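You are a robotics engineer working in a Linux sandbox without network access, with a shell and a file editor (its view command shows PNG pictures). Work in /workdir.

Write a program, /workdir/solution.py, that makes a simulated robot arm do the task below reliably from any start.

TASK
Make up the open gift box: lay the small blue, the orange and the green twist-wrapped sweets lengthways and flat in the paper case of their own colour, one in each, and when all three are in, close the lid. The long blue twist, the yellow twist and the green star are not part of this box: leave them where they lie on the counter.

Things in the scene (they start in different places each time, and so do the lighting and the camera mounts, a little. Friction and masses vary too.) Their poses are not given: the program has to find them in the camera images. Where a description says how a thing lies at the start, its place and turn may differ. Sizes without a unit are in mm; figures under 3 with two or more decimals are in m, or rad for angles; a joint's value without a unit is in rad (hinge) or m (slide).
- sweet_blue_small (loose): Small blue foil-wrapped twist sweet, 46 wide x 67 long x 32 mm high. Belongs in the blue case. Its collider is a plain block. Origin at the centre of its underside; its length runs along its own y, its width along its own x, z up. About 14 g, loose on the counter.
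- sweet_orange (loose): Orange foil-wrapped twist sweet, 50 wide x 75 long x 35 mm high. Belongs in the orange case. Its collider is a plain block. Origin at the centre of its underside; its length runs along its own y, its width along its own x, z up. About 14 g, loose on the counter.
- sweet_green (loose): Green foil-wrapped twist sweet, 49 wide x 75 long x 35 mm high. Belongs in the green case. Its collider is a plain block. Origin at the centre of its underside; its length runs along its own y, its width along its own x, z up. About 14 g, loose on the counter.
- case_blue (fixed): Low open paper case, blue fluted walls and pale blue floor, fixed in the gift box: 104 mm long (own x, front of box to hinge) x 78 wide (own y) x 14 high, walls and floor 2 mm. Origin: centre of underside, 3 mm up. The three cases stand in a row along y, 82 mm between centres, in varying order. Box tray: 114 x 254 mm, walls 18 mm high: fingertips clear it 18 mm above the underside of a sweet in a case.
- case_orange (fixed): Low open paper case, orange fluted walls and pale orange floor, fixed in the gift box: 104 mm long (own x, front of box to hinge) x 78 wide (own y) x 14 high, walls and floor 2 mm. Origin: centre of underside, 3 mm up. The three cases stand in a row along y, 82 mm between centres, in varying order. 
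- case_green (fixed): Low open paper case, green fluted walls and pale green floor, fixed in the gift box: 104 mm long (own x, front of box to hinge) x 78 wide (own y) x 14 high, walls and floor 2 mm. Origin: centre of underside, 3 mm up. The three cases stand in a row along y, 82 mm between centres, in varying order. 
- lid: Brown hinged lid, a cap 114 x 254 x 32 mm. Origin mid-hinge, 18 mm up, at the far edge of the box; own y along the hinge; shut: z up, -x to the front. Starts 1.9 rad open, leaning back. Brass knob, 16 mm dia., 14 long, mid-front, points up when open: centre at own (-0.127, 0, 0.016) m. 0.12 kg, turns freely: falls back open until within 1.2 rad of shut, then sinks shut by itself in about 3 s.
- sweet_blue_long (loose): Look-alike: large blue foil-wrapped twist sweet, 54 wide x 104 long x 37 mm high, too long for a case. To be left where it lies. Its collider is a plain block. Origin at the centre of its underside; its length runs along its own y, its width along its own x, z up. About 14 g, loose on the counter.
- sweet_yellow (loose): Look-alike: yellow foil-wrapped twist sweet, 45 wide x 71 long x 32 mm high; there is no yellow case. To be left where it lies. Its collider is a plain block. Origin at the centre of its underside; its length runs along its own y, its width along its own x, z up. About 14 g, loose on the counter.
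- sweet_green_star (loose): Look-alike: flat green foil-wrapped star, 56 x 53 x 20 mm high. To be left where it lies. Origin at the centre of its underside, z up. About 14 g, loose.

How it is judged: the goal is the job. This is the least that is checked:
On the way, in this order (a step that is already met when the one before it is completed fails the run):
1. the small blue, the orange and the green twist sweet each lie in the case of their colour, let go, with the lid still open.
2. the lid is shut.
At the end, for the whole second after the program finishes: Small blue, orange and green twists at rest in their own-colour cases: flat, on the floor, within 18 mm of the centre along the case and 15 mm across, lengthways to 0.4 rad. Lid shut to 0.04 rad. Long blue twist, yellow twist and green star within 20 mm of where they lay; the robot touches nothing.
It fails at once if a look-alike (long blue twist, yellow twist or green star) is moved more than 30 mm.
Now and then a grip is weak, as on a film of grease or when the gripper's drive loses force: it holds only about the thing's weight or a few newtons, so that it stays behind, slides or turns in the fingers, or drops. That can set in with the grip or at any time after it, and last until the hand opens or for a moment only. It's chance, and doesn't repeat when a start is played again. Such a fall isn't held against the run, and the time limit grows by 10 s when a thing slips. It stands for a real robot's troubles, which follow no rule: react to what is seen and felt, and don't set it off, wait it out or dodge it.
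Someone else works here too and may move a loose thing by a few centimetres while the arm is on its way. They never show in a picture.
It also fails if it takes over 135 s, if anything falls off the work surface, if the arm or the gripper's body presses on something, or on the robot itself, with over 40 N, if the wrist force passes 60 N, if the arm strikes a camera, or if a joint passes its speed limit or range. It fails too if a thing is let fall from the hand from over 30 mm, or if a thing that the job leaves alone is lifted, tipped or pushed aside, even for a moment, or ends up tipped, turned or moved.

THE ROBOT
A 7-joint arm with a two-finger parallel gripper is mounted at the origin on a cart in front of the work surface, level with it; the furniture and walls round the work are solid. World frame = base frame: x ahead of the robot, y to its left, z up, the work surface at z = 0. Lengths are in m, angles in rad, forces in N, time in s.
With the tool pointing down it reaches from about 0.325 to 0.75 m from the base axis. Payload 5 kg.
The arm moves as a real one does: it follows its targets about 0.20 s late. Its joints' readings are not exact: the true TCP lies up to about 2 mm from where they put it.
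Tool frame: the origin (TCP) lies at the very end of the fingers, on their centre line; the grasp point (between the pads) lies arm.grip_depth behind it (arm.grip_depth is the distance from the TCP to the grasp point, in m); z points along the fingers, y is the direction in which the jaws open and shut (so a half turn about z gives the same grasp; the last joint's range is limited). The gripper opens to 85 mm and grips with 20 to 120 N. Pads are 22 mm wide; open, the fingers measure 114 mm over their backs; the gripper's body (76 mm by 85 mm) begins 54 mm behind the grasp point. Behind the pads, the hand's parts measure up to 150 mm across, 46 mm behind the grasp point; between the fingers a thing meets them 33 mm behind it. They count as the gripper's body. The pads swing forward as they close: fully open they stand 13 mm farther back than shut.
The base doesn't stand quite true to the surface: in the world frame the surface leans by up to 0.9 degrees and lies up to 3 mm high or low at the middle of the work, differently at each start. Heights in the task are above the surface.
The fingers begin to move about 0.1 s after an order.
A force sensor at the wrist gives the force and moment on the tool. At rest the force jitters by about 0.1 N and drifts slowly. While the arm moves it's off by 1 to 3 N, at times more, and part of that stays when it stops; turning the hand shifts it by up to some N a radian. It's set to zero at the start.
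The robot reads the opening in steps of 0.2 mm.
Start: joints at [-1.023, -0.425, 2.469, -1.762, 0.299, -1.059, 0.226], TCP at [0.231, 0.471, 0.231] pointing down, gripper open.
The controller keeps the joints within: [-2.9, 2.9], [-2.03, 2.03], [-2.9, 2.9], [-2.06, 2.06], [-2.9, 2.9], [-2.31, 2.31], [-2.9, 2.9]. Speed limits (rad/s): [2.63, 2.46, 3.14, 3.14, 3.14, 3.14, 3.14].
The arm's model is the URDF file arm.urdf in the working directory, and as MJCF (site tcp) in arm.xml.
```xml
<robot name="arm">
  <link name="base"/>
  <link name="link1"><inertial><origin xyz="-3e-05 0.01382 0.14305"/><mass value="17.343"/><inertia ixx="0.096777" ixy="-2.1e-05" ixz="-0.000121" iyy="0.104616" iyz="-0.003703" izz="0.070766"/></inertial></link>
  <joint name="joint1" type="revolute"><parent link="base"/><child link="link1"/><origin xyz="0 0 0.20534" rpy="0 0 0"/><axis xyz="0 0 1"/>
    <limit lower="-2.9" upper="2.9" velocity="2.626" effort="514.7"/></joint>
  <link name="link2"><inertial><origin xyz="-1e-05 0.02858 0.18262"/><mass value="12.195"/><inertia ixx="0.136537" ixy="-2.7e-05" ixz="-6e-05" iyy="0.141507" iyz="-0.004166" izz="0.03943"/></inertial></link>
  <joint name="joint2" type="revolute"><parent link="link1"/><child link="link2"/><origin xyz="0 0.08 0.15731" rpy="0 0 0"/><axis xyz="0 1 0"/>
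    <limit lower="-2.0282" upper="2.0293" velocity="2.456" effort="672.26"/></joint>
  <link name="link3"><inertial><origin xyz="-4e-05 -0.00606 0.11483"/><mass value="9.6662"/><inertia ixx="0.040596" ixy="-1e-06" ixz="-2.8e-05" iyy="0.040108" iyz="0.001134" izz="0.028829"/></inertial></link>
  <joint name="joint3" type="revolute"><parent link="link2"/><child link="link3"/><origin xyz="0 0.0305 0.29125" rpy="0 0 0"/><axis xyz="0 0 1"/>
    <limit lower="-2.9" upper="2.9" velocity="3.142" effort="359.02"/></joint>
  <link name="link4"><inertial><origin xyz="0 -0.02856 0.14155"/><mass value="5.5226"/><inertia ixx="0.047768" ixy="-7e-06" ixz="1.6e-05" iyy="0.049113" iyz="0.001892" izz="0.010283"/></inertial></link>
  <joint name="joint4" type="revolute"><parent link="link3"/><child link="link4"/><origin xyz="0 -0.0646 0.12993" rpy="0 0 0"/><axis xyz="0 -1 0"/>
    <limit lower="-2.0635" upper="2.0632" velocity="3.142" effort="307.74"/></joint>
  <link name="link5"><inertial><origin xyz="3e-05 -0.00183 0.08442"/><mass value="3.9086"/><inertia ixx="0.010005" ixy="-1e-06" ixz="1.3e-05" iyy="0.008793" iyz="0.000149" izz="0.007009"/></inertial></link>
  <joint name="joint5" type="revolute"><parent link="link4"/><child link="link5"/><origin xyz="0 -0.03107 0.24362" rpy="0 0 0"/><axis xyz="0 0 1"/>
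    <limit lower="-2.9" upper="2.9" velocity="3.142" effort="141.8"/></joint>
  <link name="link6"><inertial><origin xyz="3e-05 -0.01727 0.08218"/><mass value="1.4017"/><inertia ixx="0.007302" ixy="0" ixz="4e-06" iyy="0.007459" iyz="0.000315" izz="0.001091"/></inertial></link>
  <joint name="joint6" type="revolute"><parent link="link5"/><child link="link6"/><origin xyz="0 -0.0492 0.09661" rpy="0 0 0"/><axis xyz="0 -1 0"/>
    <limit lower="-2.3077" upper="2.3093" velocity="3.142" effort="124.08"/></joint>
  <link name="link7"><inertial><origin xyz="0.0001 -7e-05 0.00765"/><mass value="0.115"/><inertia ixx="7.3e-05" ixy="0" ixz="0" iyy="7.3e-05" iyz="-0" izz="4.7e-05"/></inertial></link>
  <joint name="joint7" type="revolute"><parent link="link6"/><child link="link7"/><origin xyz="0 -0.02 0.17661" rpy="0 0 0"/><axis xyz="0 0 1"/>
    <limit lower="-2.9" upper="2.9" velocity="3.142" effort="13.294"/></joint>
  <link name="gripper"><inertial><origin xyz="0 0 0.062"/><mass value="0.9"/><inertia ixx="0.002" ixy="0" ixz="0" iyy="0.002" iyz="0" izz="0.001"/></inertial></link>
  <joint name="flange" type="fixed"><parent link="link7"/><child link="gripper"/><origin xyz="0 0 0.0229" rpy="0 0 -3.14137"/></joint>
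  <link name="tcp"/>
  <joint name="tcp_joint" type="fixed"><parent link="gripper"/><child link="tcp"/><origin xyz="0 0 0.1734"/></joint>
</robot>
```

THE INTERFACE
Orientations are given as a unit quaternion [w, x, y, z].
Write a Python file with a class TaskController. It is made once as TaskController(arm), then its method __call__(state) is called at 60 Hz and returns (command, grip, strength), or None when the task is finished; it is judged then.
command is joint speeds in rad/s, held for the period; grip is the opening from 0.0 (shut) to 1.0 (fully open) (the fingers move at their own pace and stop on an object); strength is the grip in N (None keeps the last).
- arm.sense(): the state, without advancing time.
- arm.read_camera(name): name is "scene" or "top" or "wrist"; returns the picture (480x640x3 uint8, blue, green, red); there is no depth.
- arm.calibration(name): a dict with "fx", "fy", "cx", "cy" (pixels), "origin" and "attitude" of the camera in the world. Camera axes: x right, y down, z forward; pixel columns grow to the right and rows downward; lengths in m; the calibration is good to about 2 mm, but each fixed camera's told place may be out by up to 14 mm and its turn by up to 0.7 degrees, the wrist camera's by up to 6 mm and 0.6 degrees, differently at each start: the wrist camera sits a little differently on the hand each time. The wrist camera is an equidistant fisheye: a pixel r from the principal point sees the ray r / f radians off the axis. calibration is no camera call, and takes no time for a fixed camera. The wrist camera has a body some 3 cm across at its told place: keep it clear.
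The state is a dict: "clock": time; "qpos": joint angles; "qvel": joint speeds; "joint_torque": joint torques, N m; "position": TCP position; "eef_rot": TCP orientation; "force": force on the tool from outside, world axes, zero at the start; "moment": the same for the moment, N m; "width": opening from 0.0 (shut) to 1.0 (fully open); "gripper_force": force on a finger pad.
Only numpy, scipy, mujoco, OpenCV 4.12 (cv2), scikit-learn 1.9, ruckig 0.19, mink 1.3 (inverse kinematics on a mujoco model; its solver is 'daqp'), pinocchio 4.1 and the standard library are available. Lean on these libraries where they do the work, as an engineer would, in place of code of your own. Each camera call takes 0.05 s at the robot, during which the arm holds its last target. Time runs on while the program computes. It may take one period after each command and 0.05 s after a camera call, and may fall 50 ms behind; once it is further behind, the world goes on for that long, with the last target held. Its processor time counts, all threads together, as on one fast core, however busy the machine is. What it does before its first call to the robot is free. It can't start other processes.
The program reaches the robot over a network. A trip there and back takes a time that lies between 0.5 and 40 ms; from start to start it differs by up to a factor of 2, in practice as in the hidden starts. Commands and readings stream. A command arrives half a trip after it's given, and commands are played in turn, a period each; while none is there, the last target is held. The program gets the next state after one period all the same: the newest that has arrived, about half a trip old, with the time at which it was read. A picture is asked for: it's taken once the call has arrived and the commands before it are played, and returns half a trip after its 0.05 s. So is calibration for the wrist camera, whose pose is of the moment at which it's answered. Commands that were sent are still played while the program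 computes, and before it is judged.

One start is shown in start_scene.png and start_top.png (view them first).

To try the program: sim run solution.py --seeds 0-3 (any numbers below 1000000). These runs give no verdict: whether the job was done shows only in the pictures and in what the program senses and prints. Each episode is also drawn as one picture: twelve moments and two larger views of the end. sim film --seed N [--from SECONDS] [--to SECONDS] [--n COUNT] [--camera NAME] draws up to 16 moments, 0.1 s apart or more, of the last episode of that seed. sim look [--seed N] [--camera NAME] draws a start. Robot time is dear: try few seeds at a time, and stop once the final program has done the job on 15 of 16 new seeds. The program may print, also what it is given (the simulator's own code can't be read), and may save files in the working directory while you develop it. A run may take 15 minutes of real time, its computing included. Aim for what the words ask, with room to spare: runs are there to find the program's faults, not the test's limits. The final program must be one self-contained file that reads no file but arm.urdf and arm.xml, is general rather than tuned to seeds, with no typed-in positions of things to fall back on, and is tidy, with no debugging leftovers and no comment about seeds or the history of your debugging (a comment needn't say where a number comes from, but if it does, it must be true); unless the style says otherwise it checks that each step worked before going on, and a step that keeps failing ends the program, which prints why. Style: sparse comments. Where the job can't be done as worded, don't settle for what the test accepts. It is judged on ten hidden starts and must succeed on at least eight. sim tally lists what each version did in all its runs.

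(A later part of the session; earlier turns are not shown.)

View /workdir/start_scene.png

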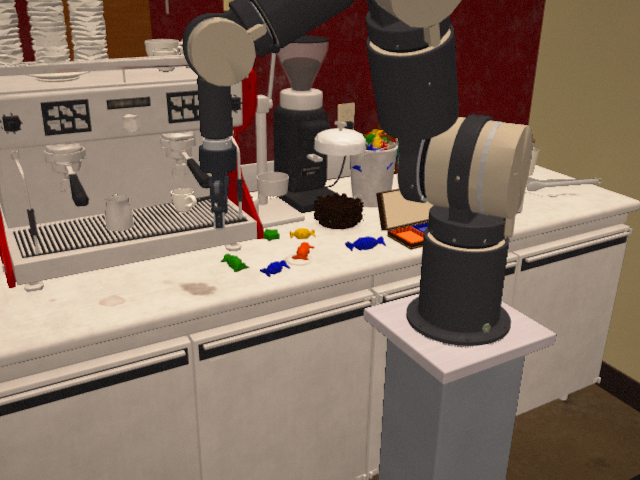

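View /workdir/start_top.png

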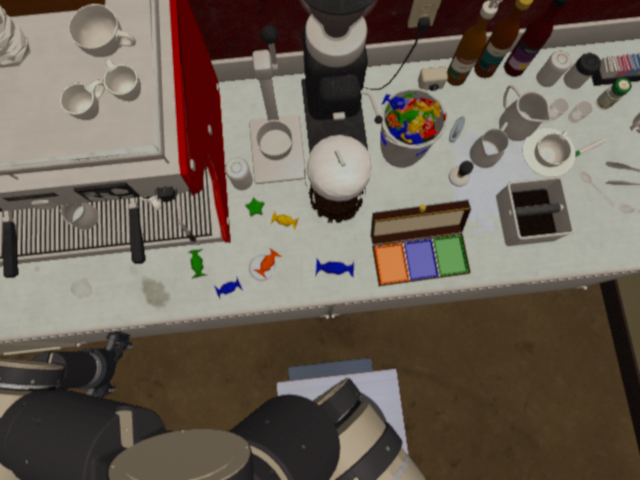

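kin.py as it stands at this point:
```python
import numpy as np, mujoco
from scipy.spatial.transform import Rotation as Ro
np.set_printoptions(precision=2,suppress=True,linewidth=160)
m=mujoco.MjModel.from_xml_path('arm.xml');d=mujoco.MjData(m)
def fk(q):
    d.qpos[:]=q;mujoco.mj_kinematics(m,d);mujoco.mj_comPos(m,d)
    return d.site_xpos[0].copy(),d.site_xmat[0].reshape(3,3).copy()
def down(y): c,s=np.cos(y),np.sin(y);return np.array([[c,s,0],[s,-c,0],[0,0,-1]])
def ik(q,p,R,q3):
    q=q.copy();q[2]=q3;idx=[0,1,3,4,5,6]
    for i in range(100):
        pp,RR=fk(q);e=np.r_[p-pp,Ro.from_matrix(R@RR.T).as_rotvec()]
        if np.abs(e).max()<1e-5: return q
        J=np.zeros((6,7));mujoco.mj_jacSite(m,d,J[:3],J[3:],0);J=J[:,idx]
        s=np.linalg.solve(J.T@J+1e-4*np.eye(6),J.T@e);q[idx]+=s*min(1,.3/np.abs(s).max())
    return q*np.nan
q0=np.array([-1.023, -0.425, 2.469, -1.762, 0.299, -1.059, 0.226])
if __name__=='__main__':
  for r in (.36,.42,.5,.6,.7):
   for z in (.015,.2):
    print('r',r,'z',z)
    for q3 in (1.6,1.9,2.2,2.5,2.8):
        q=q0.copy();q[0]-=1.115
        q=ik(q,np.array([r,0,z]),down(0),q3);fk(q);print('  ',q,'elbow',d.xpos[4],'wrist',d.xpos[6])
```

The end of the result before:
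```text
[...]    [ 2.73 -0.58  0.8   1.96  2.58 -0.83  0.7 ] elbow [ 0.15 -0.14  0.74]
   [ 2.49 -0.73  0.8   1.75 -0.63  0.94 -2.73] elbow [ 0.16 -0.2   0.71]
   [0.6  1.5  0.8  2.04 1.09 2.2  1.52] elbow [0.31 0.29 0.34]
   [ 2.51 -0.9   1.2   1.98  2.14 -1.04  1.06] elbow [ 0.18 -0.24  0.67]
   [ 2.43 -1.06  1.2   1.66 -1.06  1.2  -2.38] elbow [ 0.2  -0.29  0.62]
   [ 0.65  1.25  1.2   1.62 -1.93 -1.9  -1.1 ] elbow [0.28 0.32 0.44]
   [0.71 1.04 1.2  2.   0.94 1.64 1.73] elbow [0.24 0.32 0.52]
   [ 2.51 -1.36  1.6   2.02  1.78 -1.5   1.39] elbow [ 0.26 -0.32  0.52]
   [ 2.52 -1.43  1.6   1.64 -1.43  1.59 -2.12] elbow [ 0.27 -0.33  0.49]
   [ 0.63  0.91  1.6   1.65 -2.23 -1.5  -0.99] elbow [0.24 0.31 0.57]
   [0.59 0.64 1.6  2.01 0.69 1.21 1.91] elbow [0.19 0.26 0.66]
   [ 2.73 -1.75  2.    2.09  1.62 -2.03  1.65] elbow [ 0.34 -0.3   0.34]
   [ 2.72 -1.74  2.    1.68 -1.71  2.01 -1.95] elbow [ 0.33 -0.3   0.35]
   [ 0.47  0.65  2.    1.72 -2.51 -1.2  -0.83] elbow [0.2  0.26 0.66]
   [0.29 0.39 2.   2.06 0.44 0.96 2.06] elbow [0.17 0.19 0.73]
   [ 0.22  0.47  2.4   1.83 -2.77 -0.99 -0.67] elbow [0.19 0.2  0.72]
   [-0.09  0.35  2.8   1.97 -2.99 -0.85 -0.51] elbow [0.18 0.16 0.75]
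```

```bash
cd /workdir; cat > kin3.py <<'E'
from kin import *
for q3 in (-.5,-.9,-1.3):
 for r in (.33,.42,.55,.72):
  for z in (.015,.15,.3):
    q=ik(np.array([.58,1.07,-.8,-1.78,1.07,-.8,-.79]),np.array([r,0,z]),down(0),q3);fk(q);print(r,z,q,'elbow',d.xpos[4])
q1=ik(np.array([1.3,.7,-.8,-1.78,1.07,-.8,-.79]),np.array([.33,.25,.25]),down(2.6),-.9);print(q1)
q1=ik(np.array([1.3,.7,-.8,-1.78,1.07,-.8,2.]),np.array([.33,.25,.25]),down(-3.0),-.9);print(q1)
for t in np.linspace(0,1,11):
    p,R=fk(q0+(q1-q0)*t);print(p,R[:,2],d.xpos[4],d.xpos[6])
E
python kin3.py; python -c "
import mink,ruckig;print(dir(mink))"
```

```text
0.33 0.015 [ 0.48  0.82 -0.5  -2.02  0.79 -0.51 -0.6 ] elbow [0.23 0.18 0.67]
0.33 0.15 [ 0.56  0.43 -0.5  -2.    0.29 -0.78 -0.11] elbow [0.1  0.12 0.76]
0.33 0.3 [ 0.63  0.16 -0.5  -1.77  0.08 -1.23  0.1 ] elbow [-0.    0.07  0.78]
0.42 0.015 [ 0.44  0.91 -0.5  -1.76  0.67 -0.65 -0.45] elbow [0.26 0.18 0.65]
0.42 0.15 [ 0.47  0.61 -0.5  -1.72  0.36 -0.9  -0.18] elbow [0.17 0.15 0.73]
0.42 0.3 [ 0.49  0.4  -0.5  -1.5   0.2  -1.29 -0.04] elbow [0.1  0.11 0.76]
0.55 0.015 [ 0.35  1.07 -0.5  -1.33  0.58 -0.88 -0.3 ] elbow [0.32 0.17 0.59]
0.55 0.15 [ 0.35  0.86 -0.5  -1.27  0.42 -1.12 -0.18] elbow [0.26 0.15 0.66]
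0.55 0.3 [ 0.33  0.72 -0.5  -1.04  0.32 -1.46 -0.1 ] elbow [0.22 0.13 0.7 ]
0.72 0.015 [ 0.16  1.4  -0.5  -0.49  0.51 -1.3  -0.07] elbow [0.4  0.12 0.46]
0.72 0.15 [ 0.14  1.27 -0.5  -0.36  0.48 -1.55 -0.03] elbow [0.38 0.11 0.52]
0.72 0.3 [nan nan nan nan nan nan nan] elbow [nan nan nan]
0.33 0.015 [ 0.64  1.11 -0.9  -1.9   1.25 -0.83 -0.97] elbow [0.24 0.27 0.59]
0.33 0.15 [ 0.76  0.71 -0.9  -1.87  0.7  -0.91 -0.48] elbow [0.12 0.21 0.71]
0.33 0.3 [ 0.88  0.38 -0.9  -1.67  0.31 -1.24 -0.09] elbow [0.01 0.13 0.77]
0.42 0.015 [ 0.58  1.18 -0.9  -1.64  1.13 -0.93 -0.78] elbow [0.27 0.26 0.57]
0.42 0.15 [ 0.62  0.87 -0.9  -1.6   0.76 -1.05 -0.5 ] elbow [0.19 0.23 0.67]
0.42 0.3 [ 0.65  0.63 -0.9  -1.4   0.49 -1.35 -0.26] elbow [0.12 0.18 0.73]
0.55 0.015 [ 0.45  1.3  -0.9  -1.21  1.02 -1.08 -0.53] elbow [0.32 0.23 0.52]
0.55 0.15 [ 0.45  1.08 -0.9  -1.16  0.81 -1.26 -0.41] elbow [0.28 0.21 0.61]
0.55 0.3 [ 0.41  0.9  -0.9  -0.93  0.66 -1.54 -0.28] elbow [0.25 0.18 0.66]
0.72 0.015 [ 0.17  1.52 -0.9  -0.42  0.93 -1.36 -0.16] elbow [0.4  0.14 0.43]
0.72 0.15 [ 0.13  1.37 -0.9  -0.29  0.88 -1.58 -0.1 ] elbow [0.39 0.12 0.5 ]
0.72 0.3 [nan nan nan nan nan nan nan] elbow [nan nan nan]
0.33 0.015 [ 0.69  1.51 -1.3  -1.86  1.59 -1.29 -1.17] elbow [0.26 0.34 0.45]
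0.33 0.15 [ 0.77  1.1  -1.3  -1.79  1.14 -1.23 -0.89] elbow [0.19 0.31 0.61]
0.33 0.3 [ 0.89  0.73 -1.3  -1.59  0.71 -1.38 -0.49] elbow [0.08 0.24 0.72]
0.42 0.015 [ 0.61  1.51 -1.3  -1.59  1.52 -1.3  -0.96] elbow [0.29 0.32 0.45]
0.42 0.15 [ 0.64  1.2  -1.3  -1.53  1.17 -1.33 -0.79] elbow [0.24 0.3  0.57]
0.42 0.3 [ 0.66  0.91 -1.3  -1.33  0.87 -1.51 -0.55] elbow [0.18 0.25 0.67]
0.55 0.015 [ 0.46  1.54 -1.3  -1.16  1.43 -1.33 -0.68] elbow [0.33 0.27 0.44]
0.55 0.15 [ 0.46  1.31 -1.3  -1.1   1.21 -1.46 -0.59] elbow [0.31 0.26 0.53]
0.55 0.3 [ 0.4   1.1  -1.3  -0.88  1.04 -1.68 -0.44] elbow [0.28 0.22 0.61]
0.72 0.015 [ 0.14  1.61 -1.3  -0.39  1.34 -1.43 -0.23] elbow [0.41 0.15 0.41]
0.72 0.15 [ 0.1   1.45 -1.3  -0.27  1.28 -1.62 -0.17] elbow [0.4  0.13 0.48]
0.72 0.3 [-0.18  1.31 -1.3   0.33  1.4  -1.91  0.16] elbow [0.4  0.02 0.53]
[ 1.31  0.68 -0.9  -1.5   0.55 -1.23 -2.27]
[ 1.31  0.68 -0.9  -1.5   0.55 -1.23  3.33]
[0.23 0.47 0.23] [ 0. -0. -1.] [0.07 0.2  0.76] [0.21 0.48 0.6 ]
[0.24 0.5  0.31] [ 0.01  0.17 -0.98] [0.05 0.16 0.78] [0.22 0.44 0.68]
[0.25 0.51 0.37] [-0.02  0.32 -0.95] [0.05 0.12 0.79] [0.24 0.4  0.73]
[0.26 0.51 0.4 ] [-0.07  0.43 -0.9 ] [0.06 0.09 0.79] [0.27 0.36 0.74]
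[0.28 0.5  0.4 ] [-0.13  0.49 -0.86] [0.07 0.08 0.78] [0.31 0.33 0.73]
[0.29 0.48 0.37] [-0.19  0.5  -0.85] [0.09 0.08 0.77] [0.34 0.3  0.7 ]
[0.29 0.45 0.32] [-0.23  0.47 -0.85] [0.1  0.09 0.77] [0.37 0.29 0.65]
[0.3  0.41 0.27] [-0.24  0.39 -0.89] [0.1  0.12 0.76] [0.38 0.27 0.61]
[0.3  0.35 0.24] [-0.22  0.28 -0.94] [0.08 0.16 0.75] [0.37 0.27 0.59]
[0.31 0.3  0.22] [-0.14  0.14 -0.98] [0.05 0.2  0.74] [0.36 0.26 0.59]
[0.33 0.25 0.25] [ 0. -0. -1.] [-0.01  0.24  0.72] [0.32 0.27 0.62]
['AxisAlignTask', 'CollisionAvoidanceLimit', 'ComTask', 'Configuration', 'ConfigurationLimit', 'Constraint', 'DampingTask', 'DofFreezingTask', 'EqualityConstraintTask', 'FRAME_TO_ENUM', 'FRAME_TO_JAC_FUNC', 'FRAME_TO_POS_ATTR', 'FRAME_TO_XMAT_ATTR', 'FrameTask', 'FreeJointVelocityLimit', 'IntegrationTimestepNotSet', 'InvalidConstraint', 'InvalidDamping', 'InvalidFrame', 'InvalidGain', 'InvalidKeyframe', 'InvalidMocapBody', 'InvalidTarget', 'KineticEnergyRegularizationTask', 'Limit', 'LimitDefinitionError', 'LookAtTask', 'MatrixLieGroup', 'MinkError', 'NoSolutionFound', 'NotWithinConfigurationLimits', 'Objective', 'PostureTask', 'RelativeFrameTask', 'SE3', 'SO3', 'SUPPORTED_FRAMES', 'TargetNotSet', 'Task', 'TaskDefinitionError', 'UnsupportedFrame', 'VelocityLimit', '__builtins__', '__cached__', '__doc__', '__file__', '__loader__', '__name__', '__package__', '__path__', '__spec__', 'build_ik', 'configuration', 'constants', 'custom_configuration_vector', 'exceptions', 'get_body_geom_ids', 'get_body_joint_ids', 'get_freejoint_dims', 'get_subtree_body_ids', 'get_subtree_geom_ids', 'get_subtree_joint_ids', 'lie', 'limits', 'move_mocap_to_frame', 'solve_ik', 'tasks', 'utils']
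```

```bash
cd /workdir; cat > core0.py <<'E'
import numpy as np, cv2, pickle, glob, mujoco, mink, ruckig
from scipy.interpolate import CubicSpline
from scipy.spatial.transform import Rotation as Ro
DT=1/60
def q2R(q): return Ro.from_quat(q,scalar_first=True).as_matrix()
def down(y,t=0): c,s=np.cos(y),np.sin(y);return np.array([[c,s,0],[s,-c,0],[0,0,-1]])@Ro.from_rotvec([0,t,0]).as_matrix()
class Base:
    def __init__(s,arm):
        s.arm=arm;s.m=mujoco.MjModel.from_xml_path('arm.xml');s.c=mink.Configuration(s.m)
        s.task=mink.FrameTask('tcp','site',1,.3,lm_damping=1e-3);s.fr=mink.DofFreezingTask(s.m,[2])
        s.g=None;s.grip=1.;s.log=[];s.pics=[]
    def fk(s,q):
        s.c.update(q);T=s.c.get_transform_frame_to_world('tcp','site');return T.translation().copy(),T.rotation().as_matrix()
    def ik(s,q,p,R):
        s.c.update(q);s.task.set_target(mink.SE3.from_rotation_and_translation(mink.SO3.from_matrix(R),np.array(p,float)))
        for i in range(60):
            if np.abs(s.task.compute_error(s.c)).max()<1e-4: return s.c.q.copy()
            v=mink.solve_ik(s.c,[s.task],1,'daqp',1e-6,constraints=[s.fr]);s.c.integrate_inplace(v*min(1,.4/max(1e-9,np.abs(v).max())),1)
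        raise Exception('ik')
    def __call__(s,st):
        s.st=st
        if s.g is None: s.q=st['qpos'].copy();s.g=s.run()
        s.log.append((st,s.q.copy(),s.grip))
        try: q=next(s.g)
        except StopIteration:
            pickle.dump((s.log,s.pics),open(f'd/{s.name}_{len(glob.glob("d/"+s.name+"_*"))}.pkl','wb'));return None
        v=(q-s.q)/DT;s.q=q.copy();return v,s.grip,20.
    def wait(s,t):
        for i in range(int(t/DT)): yield s.q
    def follow(s,Q,T):
        sp=CubicSpline(np.linspace(0,1,len(Q)),Q);d=np.abs(sp(np.linspace(0,1,50),1)).max(0)
        v=min(1/T,(np.array([1.3,1.2,1.6,1.6,1.8,1.8,2.2])/(d+1e-9)).min())
        i=ruckig.InputParameter(1);i.current_position=[0];i.target_position=[1];i.max_velocity=[v];i.max_acceleration=[v/.35];i.max_jerk=[v/.35/.15]
        tr=ruckig.Trajectory(1);ruckig.Ruckig(1).calculate(i,tr)
        for t in np.arange(DT,tr.duration+DT,DT): yield sp(tr.at_time(min(t,tr.duration))[0][0])
    def seed(s,p,yaw):
        az=np.arctan2(p[1],p[0]);return np.array([az+.55,1,-.9,-1.5,.9,-1.1,np.clip((az-yaw-.5+np.pi)%(2*np.pi)-np.pi,-2.8,2.8)])
    def jmove(s,p,yaw,t=0):
        yield from s.follow([s.q,s.ik(s.seed(p,yaw),p,down(yaw,t))],.5)
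    def line(s,p,v):
        p0,R=s.fk(s.q);Q=[s.q]
        for u in np.linspace(0,1,6)[1:]: Q.append(s.ik(Q[-1],p0+(np.array(p)-p0)*u,R))
        yield from s.follow(Q,np.linalg.norm(p-p0)/v)
    def snap(s,names=('wrist',)):
        yield from s.wait(.6)
        for n in names:
            c=s.arm.calibration(n);s.pics.append((n,s.arm.read_camera(n),c,s.st))
        yield s.q
E
cat core0.py > probe1.py; cat >> probe1.py <<'E'
class TaskController(Base):
    name='p1'
    def touch(s):
        yield from s.wait(.5);f0=s.st['force'].copy();p,R=s.fk(s.q)
        while s.st['force'][2]-f0[2]<2 and p[2]>-.03:
            p[2]-=.01*DT;yield s.ik(s.q,p,R)
        print('touch',s.st['width'],s.st['position'],p)
        yield from s.wait(.4);print(s.st['force']-f0,s.st['position'])
        yield from s.line(np.r_[p[:2],.016],.1)
    def run(s):
        A=('wrist','top','scene')
        yield from s.snap(A)
        yield from s.jmove([.33,.3,.27],-2.3);yield from s.snap(A)
        yield from s.jmove([.36,.42,.3],-2.3,-.6);yield from s.snap(A)
        yield from s.jmove([.4,.25,.3],-2.6,-.6);yield from s.snap(A)
        yield from s.jmove([.42,.1,.3],-2.6,-.6);yield from s.snap(A)
        yield from s.jmove([.42,-.05,.3],3.14,-.6);yield from s.snap(A)
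        yield from s.jmove([.42,-.25,.3],3.14,-.6);yield from s.snap(A)
        yield from s.jmove([.42,-.25,.15],3.14);yield from s.snap(A)
        yield from s.jmove([.42,.06,.15],3.14);yield from s.snap(A)
        yield from s.line(np.array([.41,.06,.016]),.1)
        for g in (1,.75,.55,0):
            s.grip=g;yield from s.wait(.5);yield from s.snap(A);yield from s.touch()
        yield from s.line(np.array([.41,.06,.15]),.1)
E
sed -i 's/np.clip((az-yaw-.5+np.pi)%(2\*np.pi)-np.pi,-2.8,2.8)/np.clip((az-yaw-.5+2.6)%(2*np.pi)-2.6,-2.8,2.8)/' core0.py probe1.py
cat > t.py <<'E'
from probe1 import *
s=TaskController(None)
np.set_printoptions(precision=2,suppress=True)
for p,y,t in [([.33,.3,.27],-2.3,0),([.36,.42,.3],-2.3,-.6),([.4,.25,.3],-2.6,-.6),([.42,.1,.3],-2.6,-.6),([.42,-.05,.3],3.14,-.6),([.42,-.25,.3],3.14,-.6),([.42,-.25,.15],3.14,0),([.42,.06,.15],3.14,0)]:
    try: print(s.ik(s.seed(p,y),p,down(y,t)),down(y,t)[:,2])
    except Exception as e: print(e,s.c.q)
E
python t.py
```

```text
[ 1.34  0.72 -0.9  -1.37  0.56 -1.32  2.72] [ 0.  0. -1.]
[ 1.66  0.52 -0.9  -1.71  0.67 -0.56  2.78] [ 0.38  0.42 -0.83]
ik [ 1.49  0.3  -0.9  -1.93  0.47 -0.45  2.9 ]
[ 1.13  0.12 -0.9  -1.98  0.5  -0.55  2.51] [ 0.48  0.29 -0.83]
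ik [ 0.88  0.12 -0.9  -2.04  0.3  -0.45  2.9 ]
[-0.09  0.45 -0.9  -1.69  1.02 -0.98  1.75] [ 0.56 -0.   -0.83]
[-0.    0.98 -0.9  -1.37  0.79 -1.16  2.14] [ 0.  0. -1.]
[ 0.76  0.88 -0.9  -1.59  0.76 -1.06  2.79] [ 0.  0. -1.]
```

```bash
cd /workdir; sed -i 's/\[.4,.25,.3\],-2.6/[.42,.25,.3],-2.2/; s/\[.42,-.05,.3\],3.14/[.46,-.05,.33],-2.8/;s/\[.42,.06,.15\],3.14/[.42,.06,.15],-2.6/' probe1.py t.py; python t.py && sim run probe1.py --seeds 0
```

```text
[ 1.34  0.72 -0.9  -1.37  0.56 -1.32  2.72] [ 0.  0. -1.]
[ 1.66  0.52 -0.9  -1.71  0.67 -0.56  2.78] [ 0.38  0.42 -0.83]
[ 1.1   0.39 -0.9  -1.75  0.94 -0.83  1.96] [ 0.33  0.46 -0.83]
[ 1.13  0.12 -0.9  -1.98  0.5  -0.55  2.51] [ 0.48  0.29 -0.83]
[ 0.52  0.27 -0.9  -1.76  0.78 -0.85  2.06] [ 0.53  0.19 -0.83]
[-0.09  0.45 -0.9  -1.69  1.02 -0.98  1.75] [ 0.56 -0.   -0.83]
[-0.    0.98 -0.9  -1.37  0.79 -1.16  2.14] [ 0.  0. -1.]
[ 0.76  0.88 -0.9  -1.59  0.76 -1.06  2.25] [ 0.  0. -1.]
seed 0: stopped at 23.77 s: the force at the wrist passed 60 N (23.77 s)
  peaks (forces smoothed over 0.04 s; joint_speed as a share of its limit): {'wrist_N': 61.02, 'joint_speed': 0.51}
  printed:
    touch 1.0003278688524588 [ 0.410131    0.05990358 -0.00977627] [ 0.40999886  0.05999992 -0.0118335 ]
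seed 0 drawn, picture: /workdir/pics/film_3_0.png
1 run
```

```bash
cd /workdir; python - <<'E'
s=open('probe1.py').read()
s=s.replace("p[2]-=.01*DT;yield s.ik(s.q,p,R)","p[2]-=.002*DT;yield s.ik(s.q,p,R)").replace("f0[2]<2","f0[2]<1.5")
s=s.replace("        yield from s.wait(.4);print(s.st['force']-f0,s.st['position'])\n        yield from s.line(np.r_[p[:2],.016],.1)","        p[2]+=.001;yield s.ik(s.q,p,R)\n        yield from s.wait(.4);print(s.st['force']-f0,s.st['position'])\n        yield from s.line(np.r_[p[:2],.016],.1)")
s=s.replace("for g in (1,.75,.55,0):\n            s.grip=g;yield from s.wait(.5);yield from s.snap(A);yield from s.touch()",
"pickle.dump((s.log,s.pics),open('d/p1_tmp.pkl','wb'))\n        for g,z in ((1,-.006),(.75,.002),(.55,.006),(0,.008)):\n            s.grip=g;yield from s.wait(.5);yield from s.snap(A);yield from s.line(np.array([.41,.06,z]),.05);yield from s.touch()")
open('probe1.py','w').write(s)
E
sim run probe1.py --seeds 0; python -c "
import pickle,cv2,numpy as np
log,pics=pickle.load(open('d/p1_0.pkl','rb'))
w=[p[1] for p in pics if p[0]=='wrist'];print(len(w))
cv2.imwrite('m.png',np.vstack([np.hstack(w[i:i+3]) for i in (1,4,7,10)]))
w=[p[1] for p in pics if p[0]=='scene']
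cv2.imwrite('m2.png',np.vstack([np.hstack([w[i],w[j]]) for i,j in ((1,3),(7,9))]))
"
```

View /workdir/m.png

View /workdir/m2.png

```text
seed 0: ran (46.87 s, 0.16 s of it while the program computed)
  peaks (forces smoothed over 0.04 s; joint_speed as a share of its limit): {'wrist_N': 17.1, 'joint_speed': 0.51}
  printed:
    touch 1.0003278688524588 [ 0.41012027  0.05987193 -0.00965996] [ 0.40999058  0.05997583 -0.01006959]
    [-0.92859747 -0.16073004  0.96864823] [ 0.41017737  0.05987765 -0.00963391]
    touch 0.7489227166276347 [ 0.41010426  0.05993433 -0.00262189] [ 0.40999629  0.05998996 -0.00300107]
    [-1.16186985 -0.16522008  1.36203805] [ 0.41014158  0.05992908 -0.00259642]
    touch 0.5504449648711943 [0.41013471 0.05988502 0.00090216] [0.40999814 0.0599948  0.0004995 ]
    [0.1024384  0.14536436 0.21534875] [0.41022522 0.05977743 0.00103592]
    touch 0.0 [0.41011441 0.05992874 0.0033049 ] [0.40999882 0.05999665 0.00293304]
    [-0.64302519  0.10225496  0.93136739] [0.4101638  0.05992859 0.00333882]
seed 0 drawn, picture: /workdir/pics/film_4_0.png
1 run
Traceback (most recent call last):
  File "<string>", line 3, in <module>
    log,pics=pickle.load(open('d/p1_0.pkl','rb'))
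                         ~~~~^^^^^^^^^^^^^^^^^^^
FileNotFoundError: [Errno 2] No such file or directory: 'd/p1_0.pkl'
```

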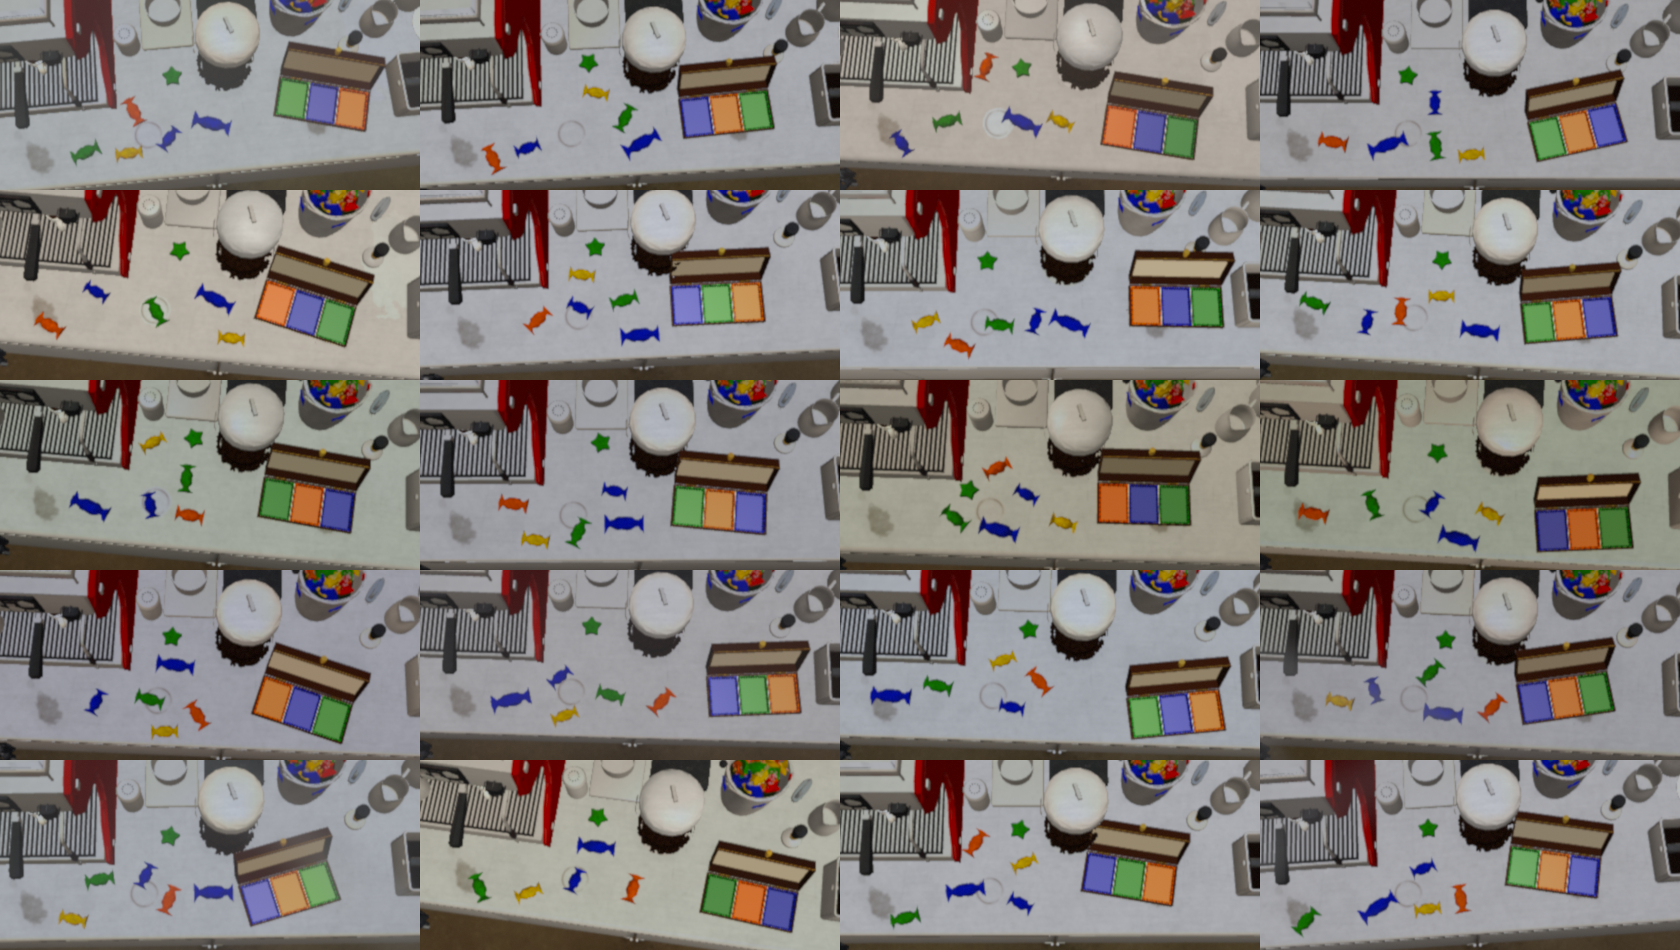

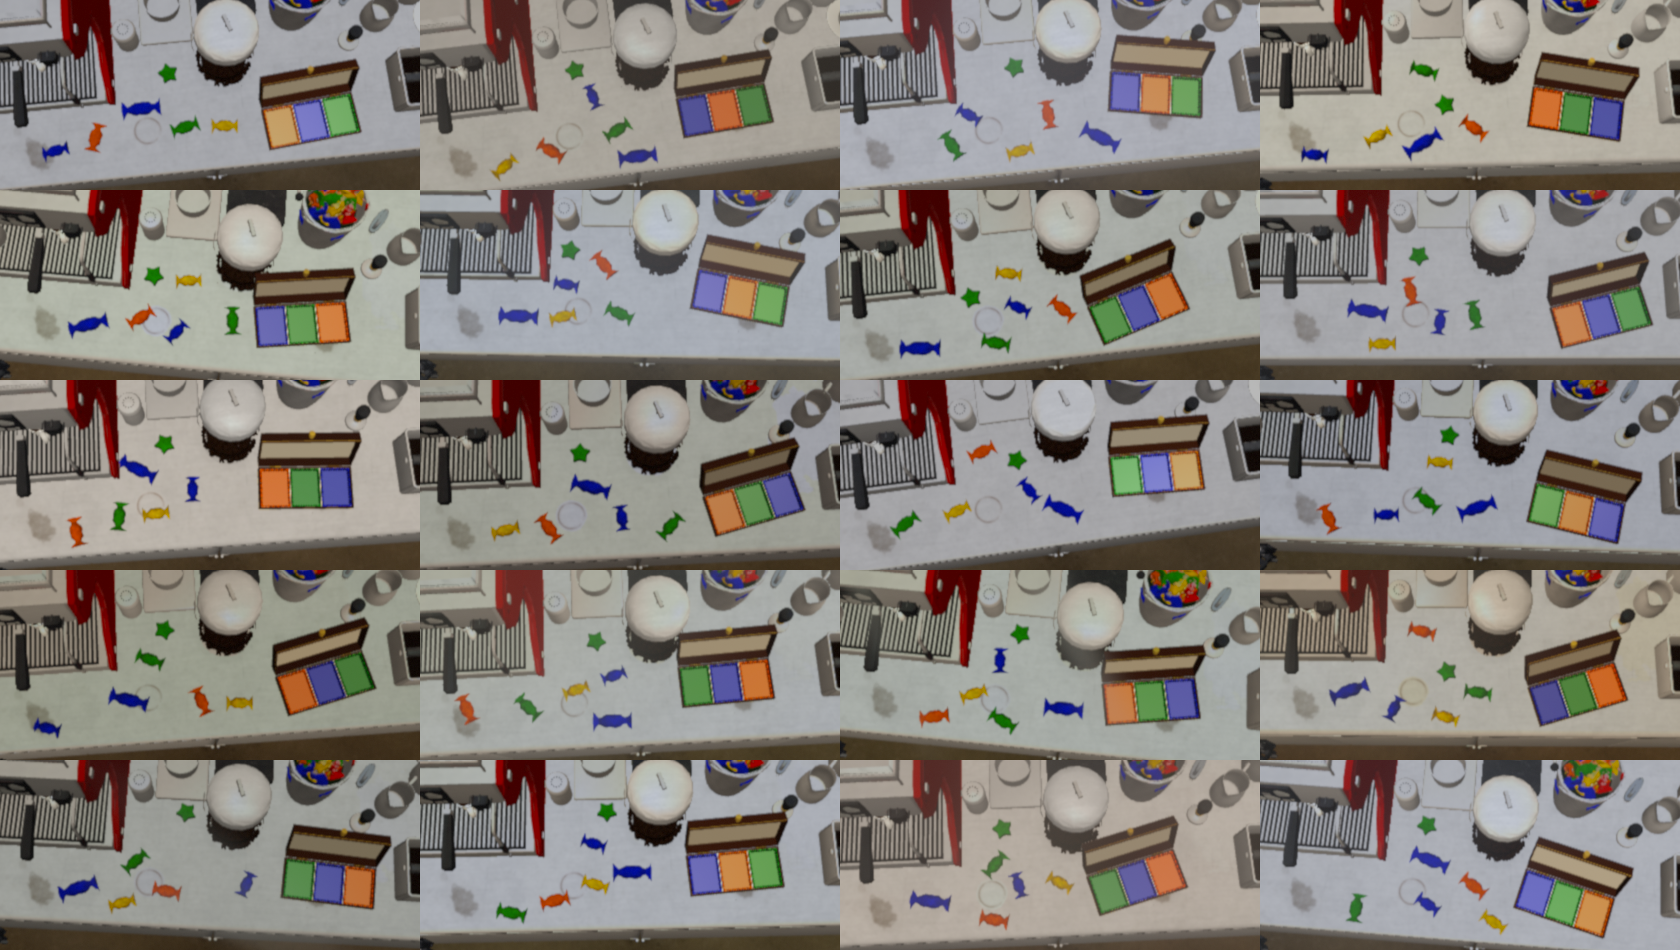

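```bash
cd /workdir; ls d; python -c "
import pickle,cv2,numpy as np
log,pics=pickle.load(open('d/p1_1.pkl','rb'))
w=[p[1] for p in pics if p[0]=='wrist'];print(len(w))
cv2.imwrite('m.png',np.vstack([np.hstack(w[i:i+3]) for i in (1,4,7,10)]))
w=[p[1] for p in pics if p[0]=='scene']
cv2.imwrite('m2.png',np.vstack([np.hstack([w[i],w[j]]) for i,j in ((1,3),(7,9))]))
"
```

View /workdir/m.png

View /workdir/m2.png

```text
p0_0.pkl
p0_1.pkl
p1_1.pkl
p1_tmp.pkl
13
```

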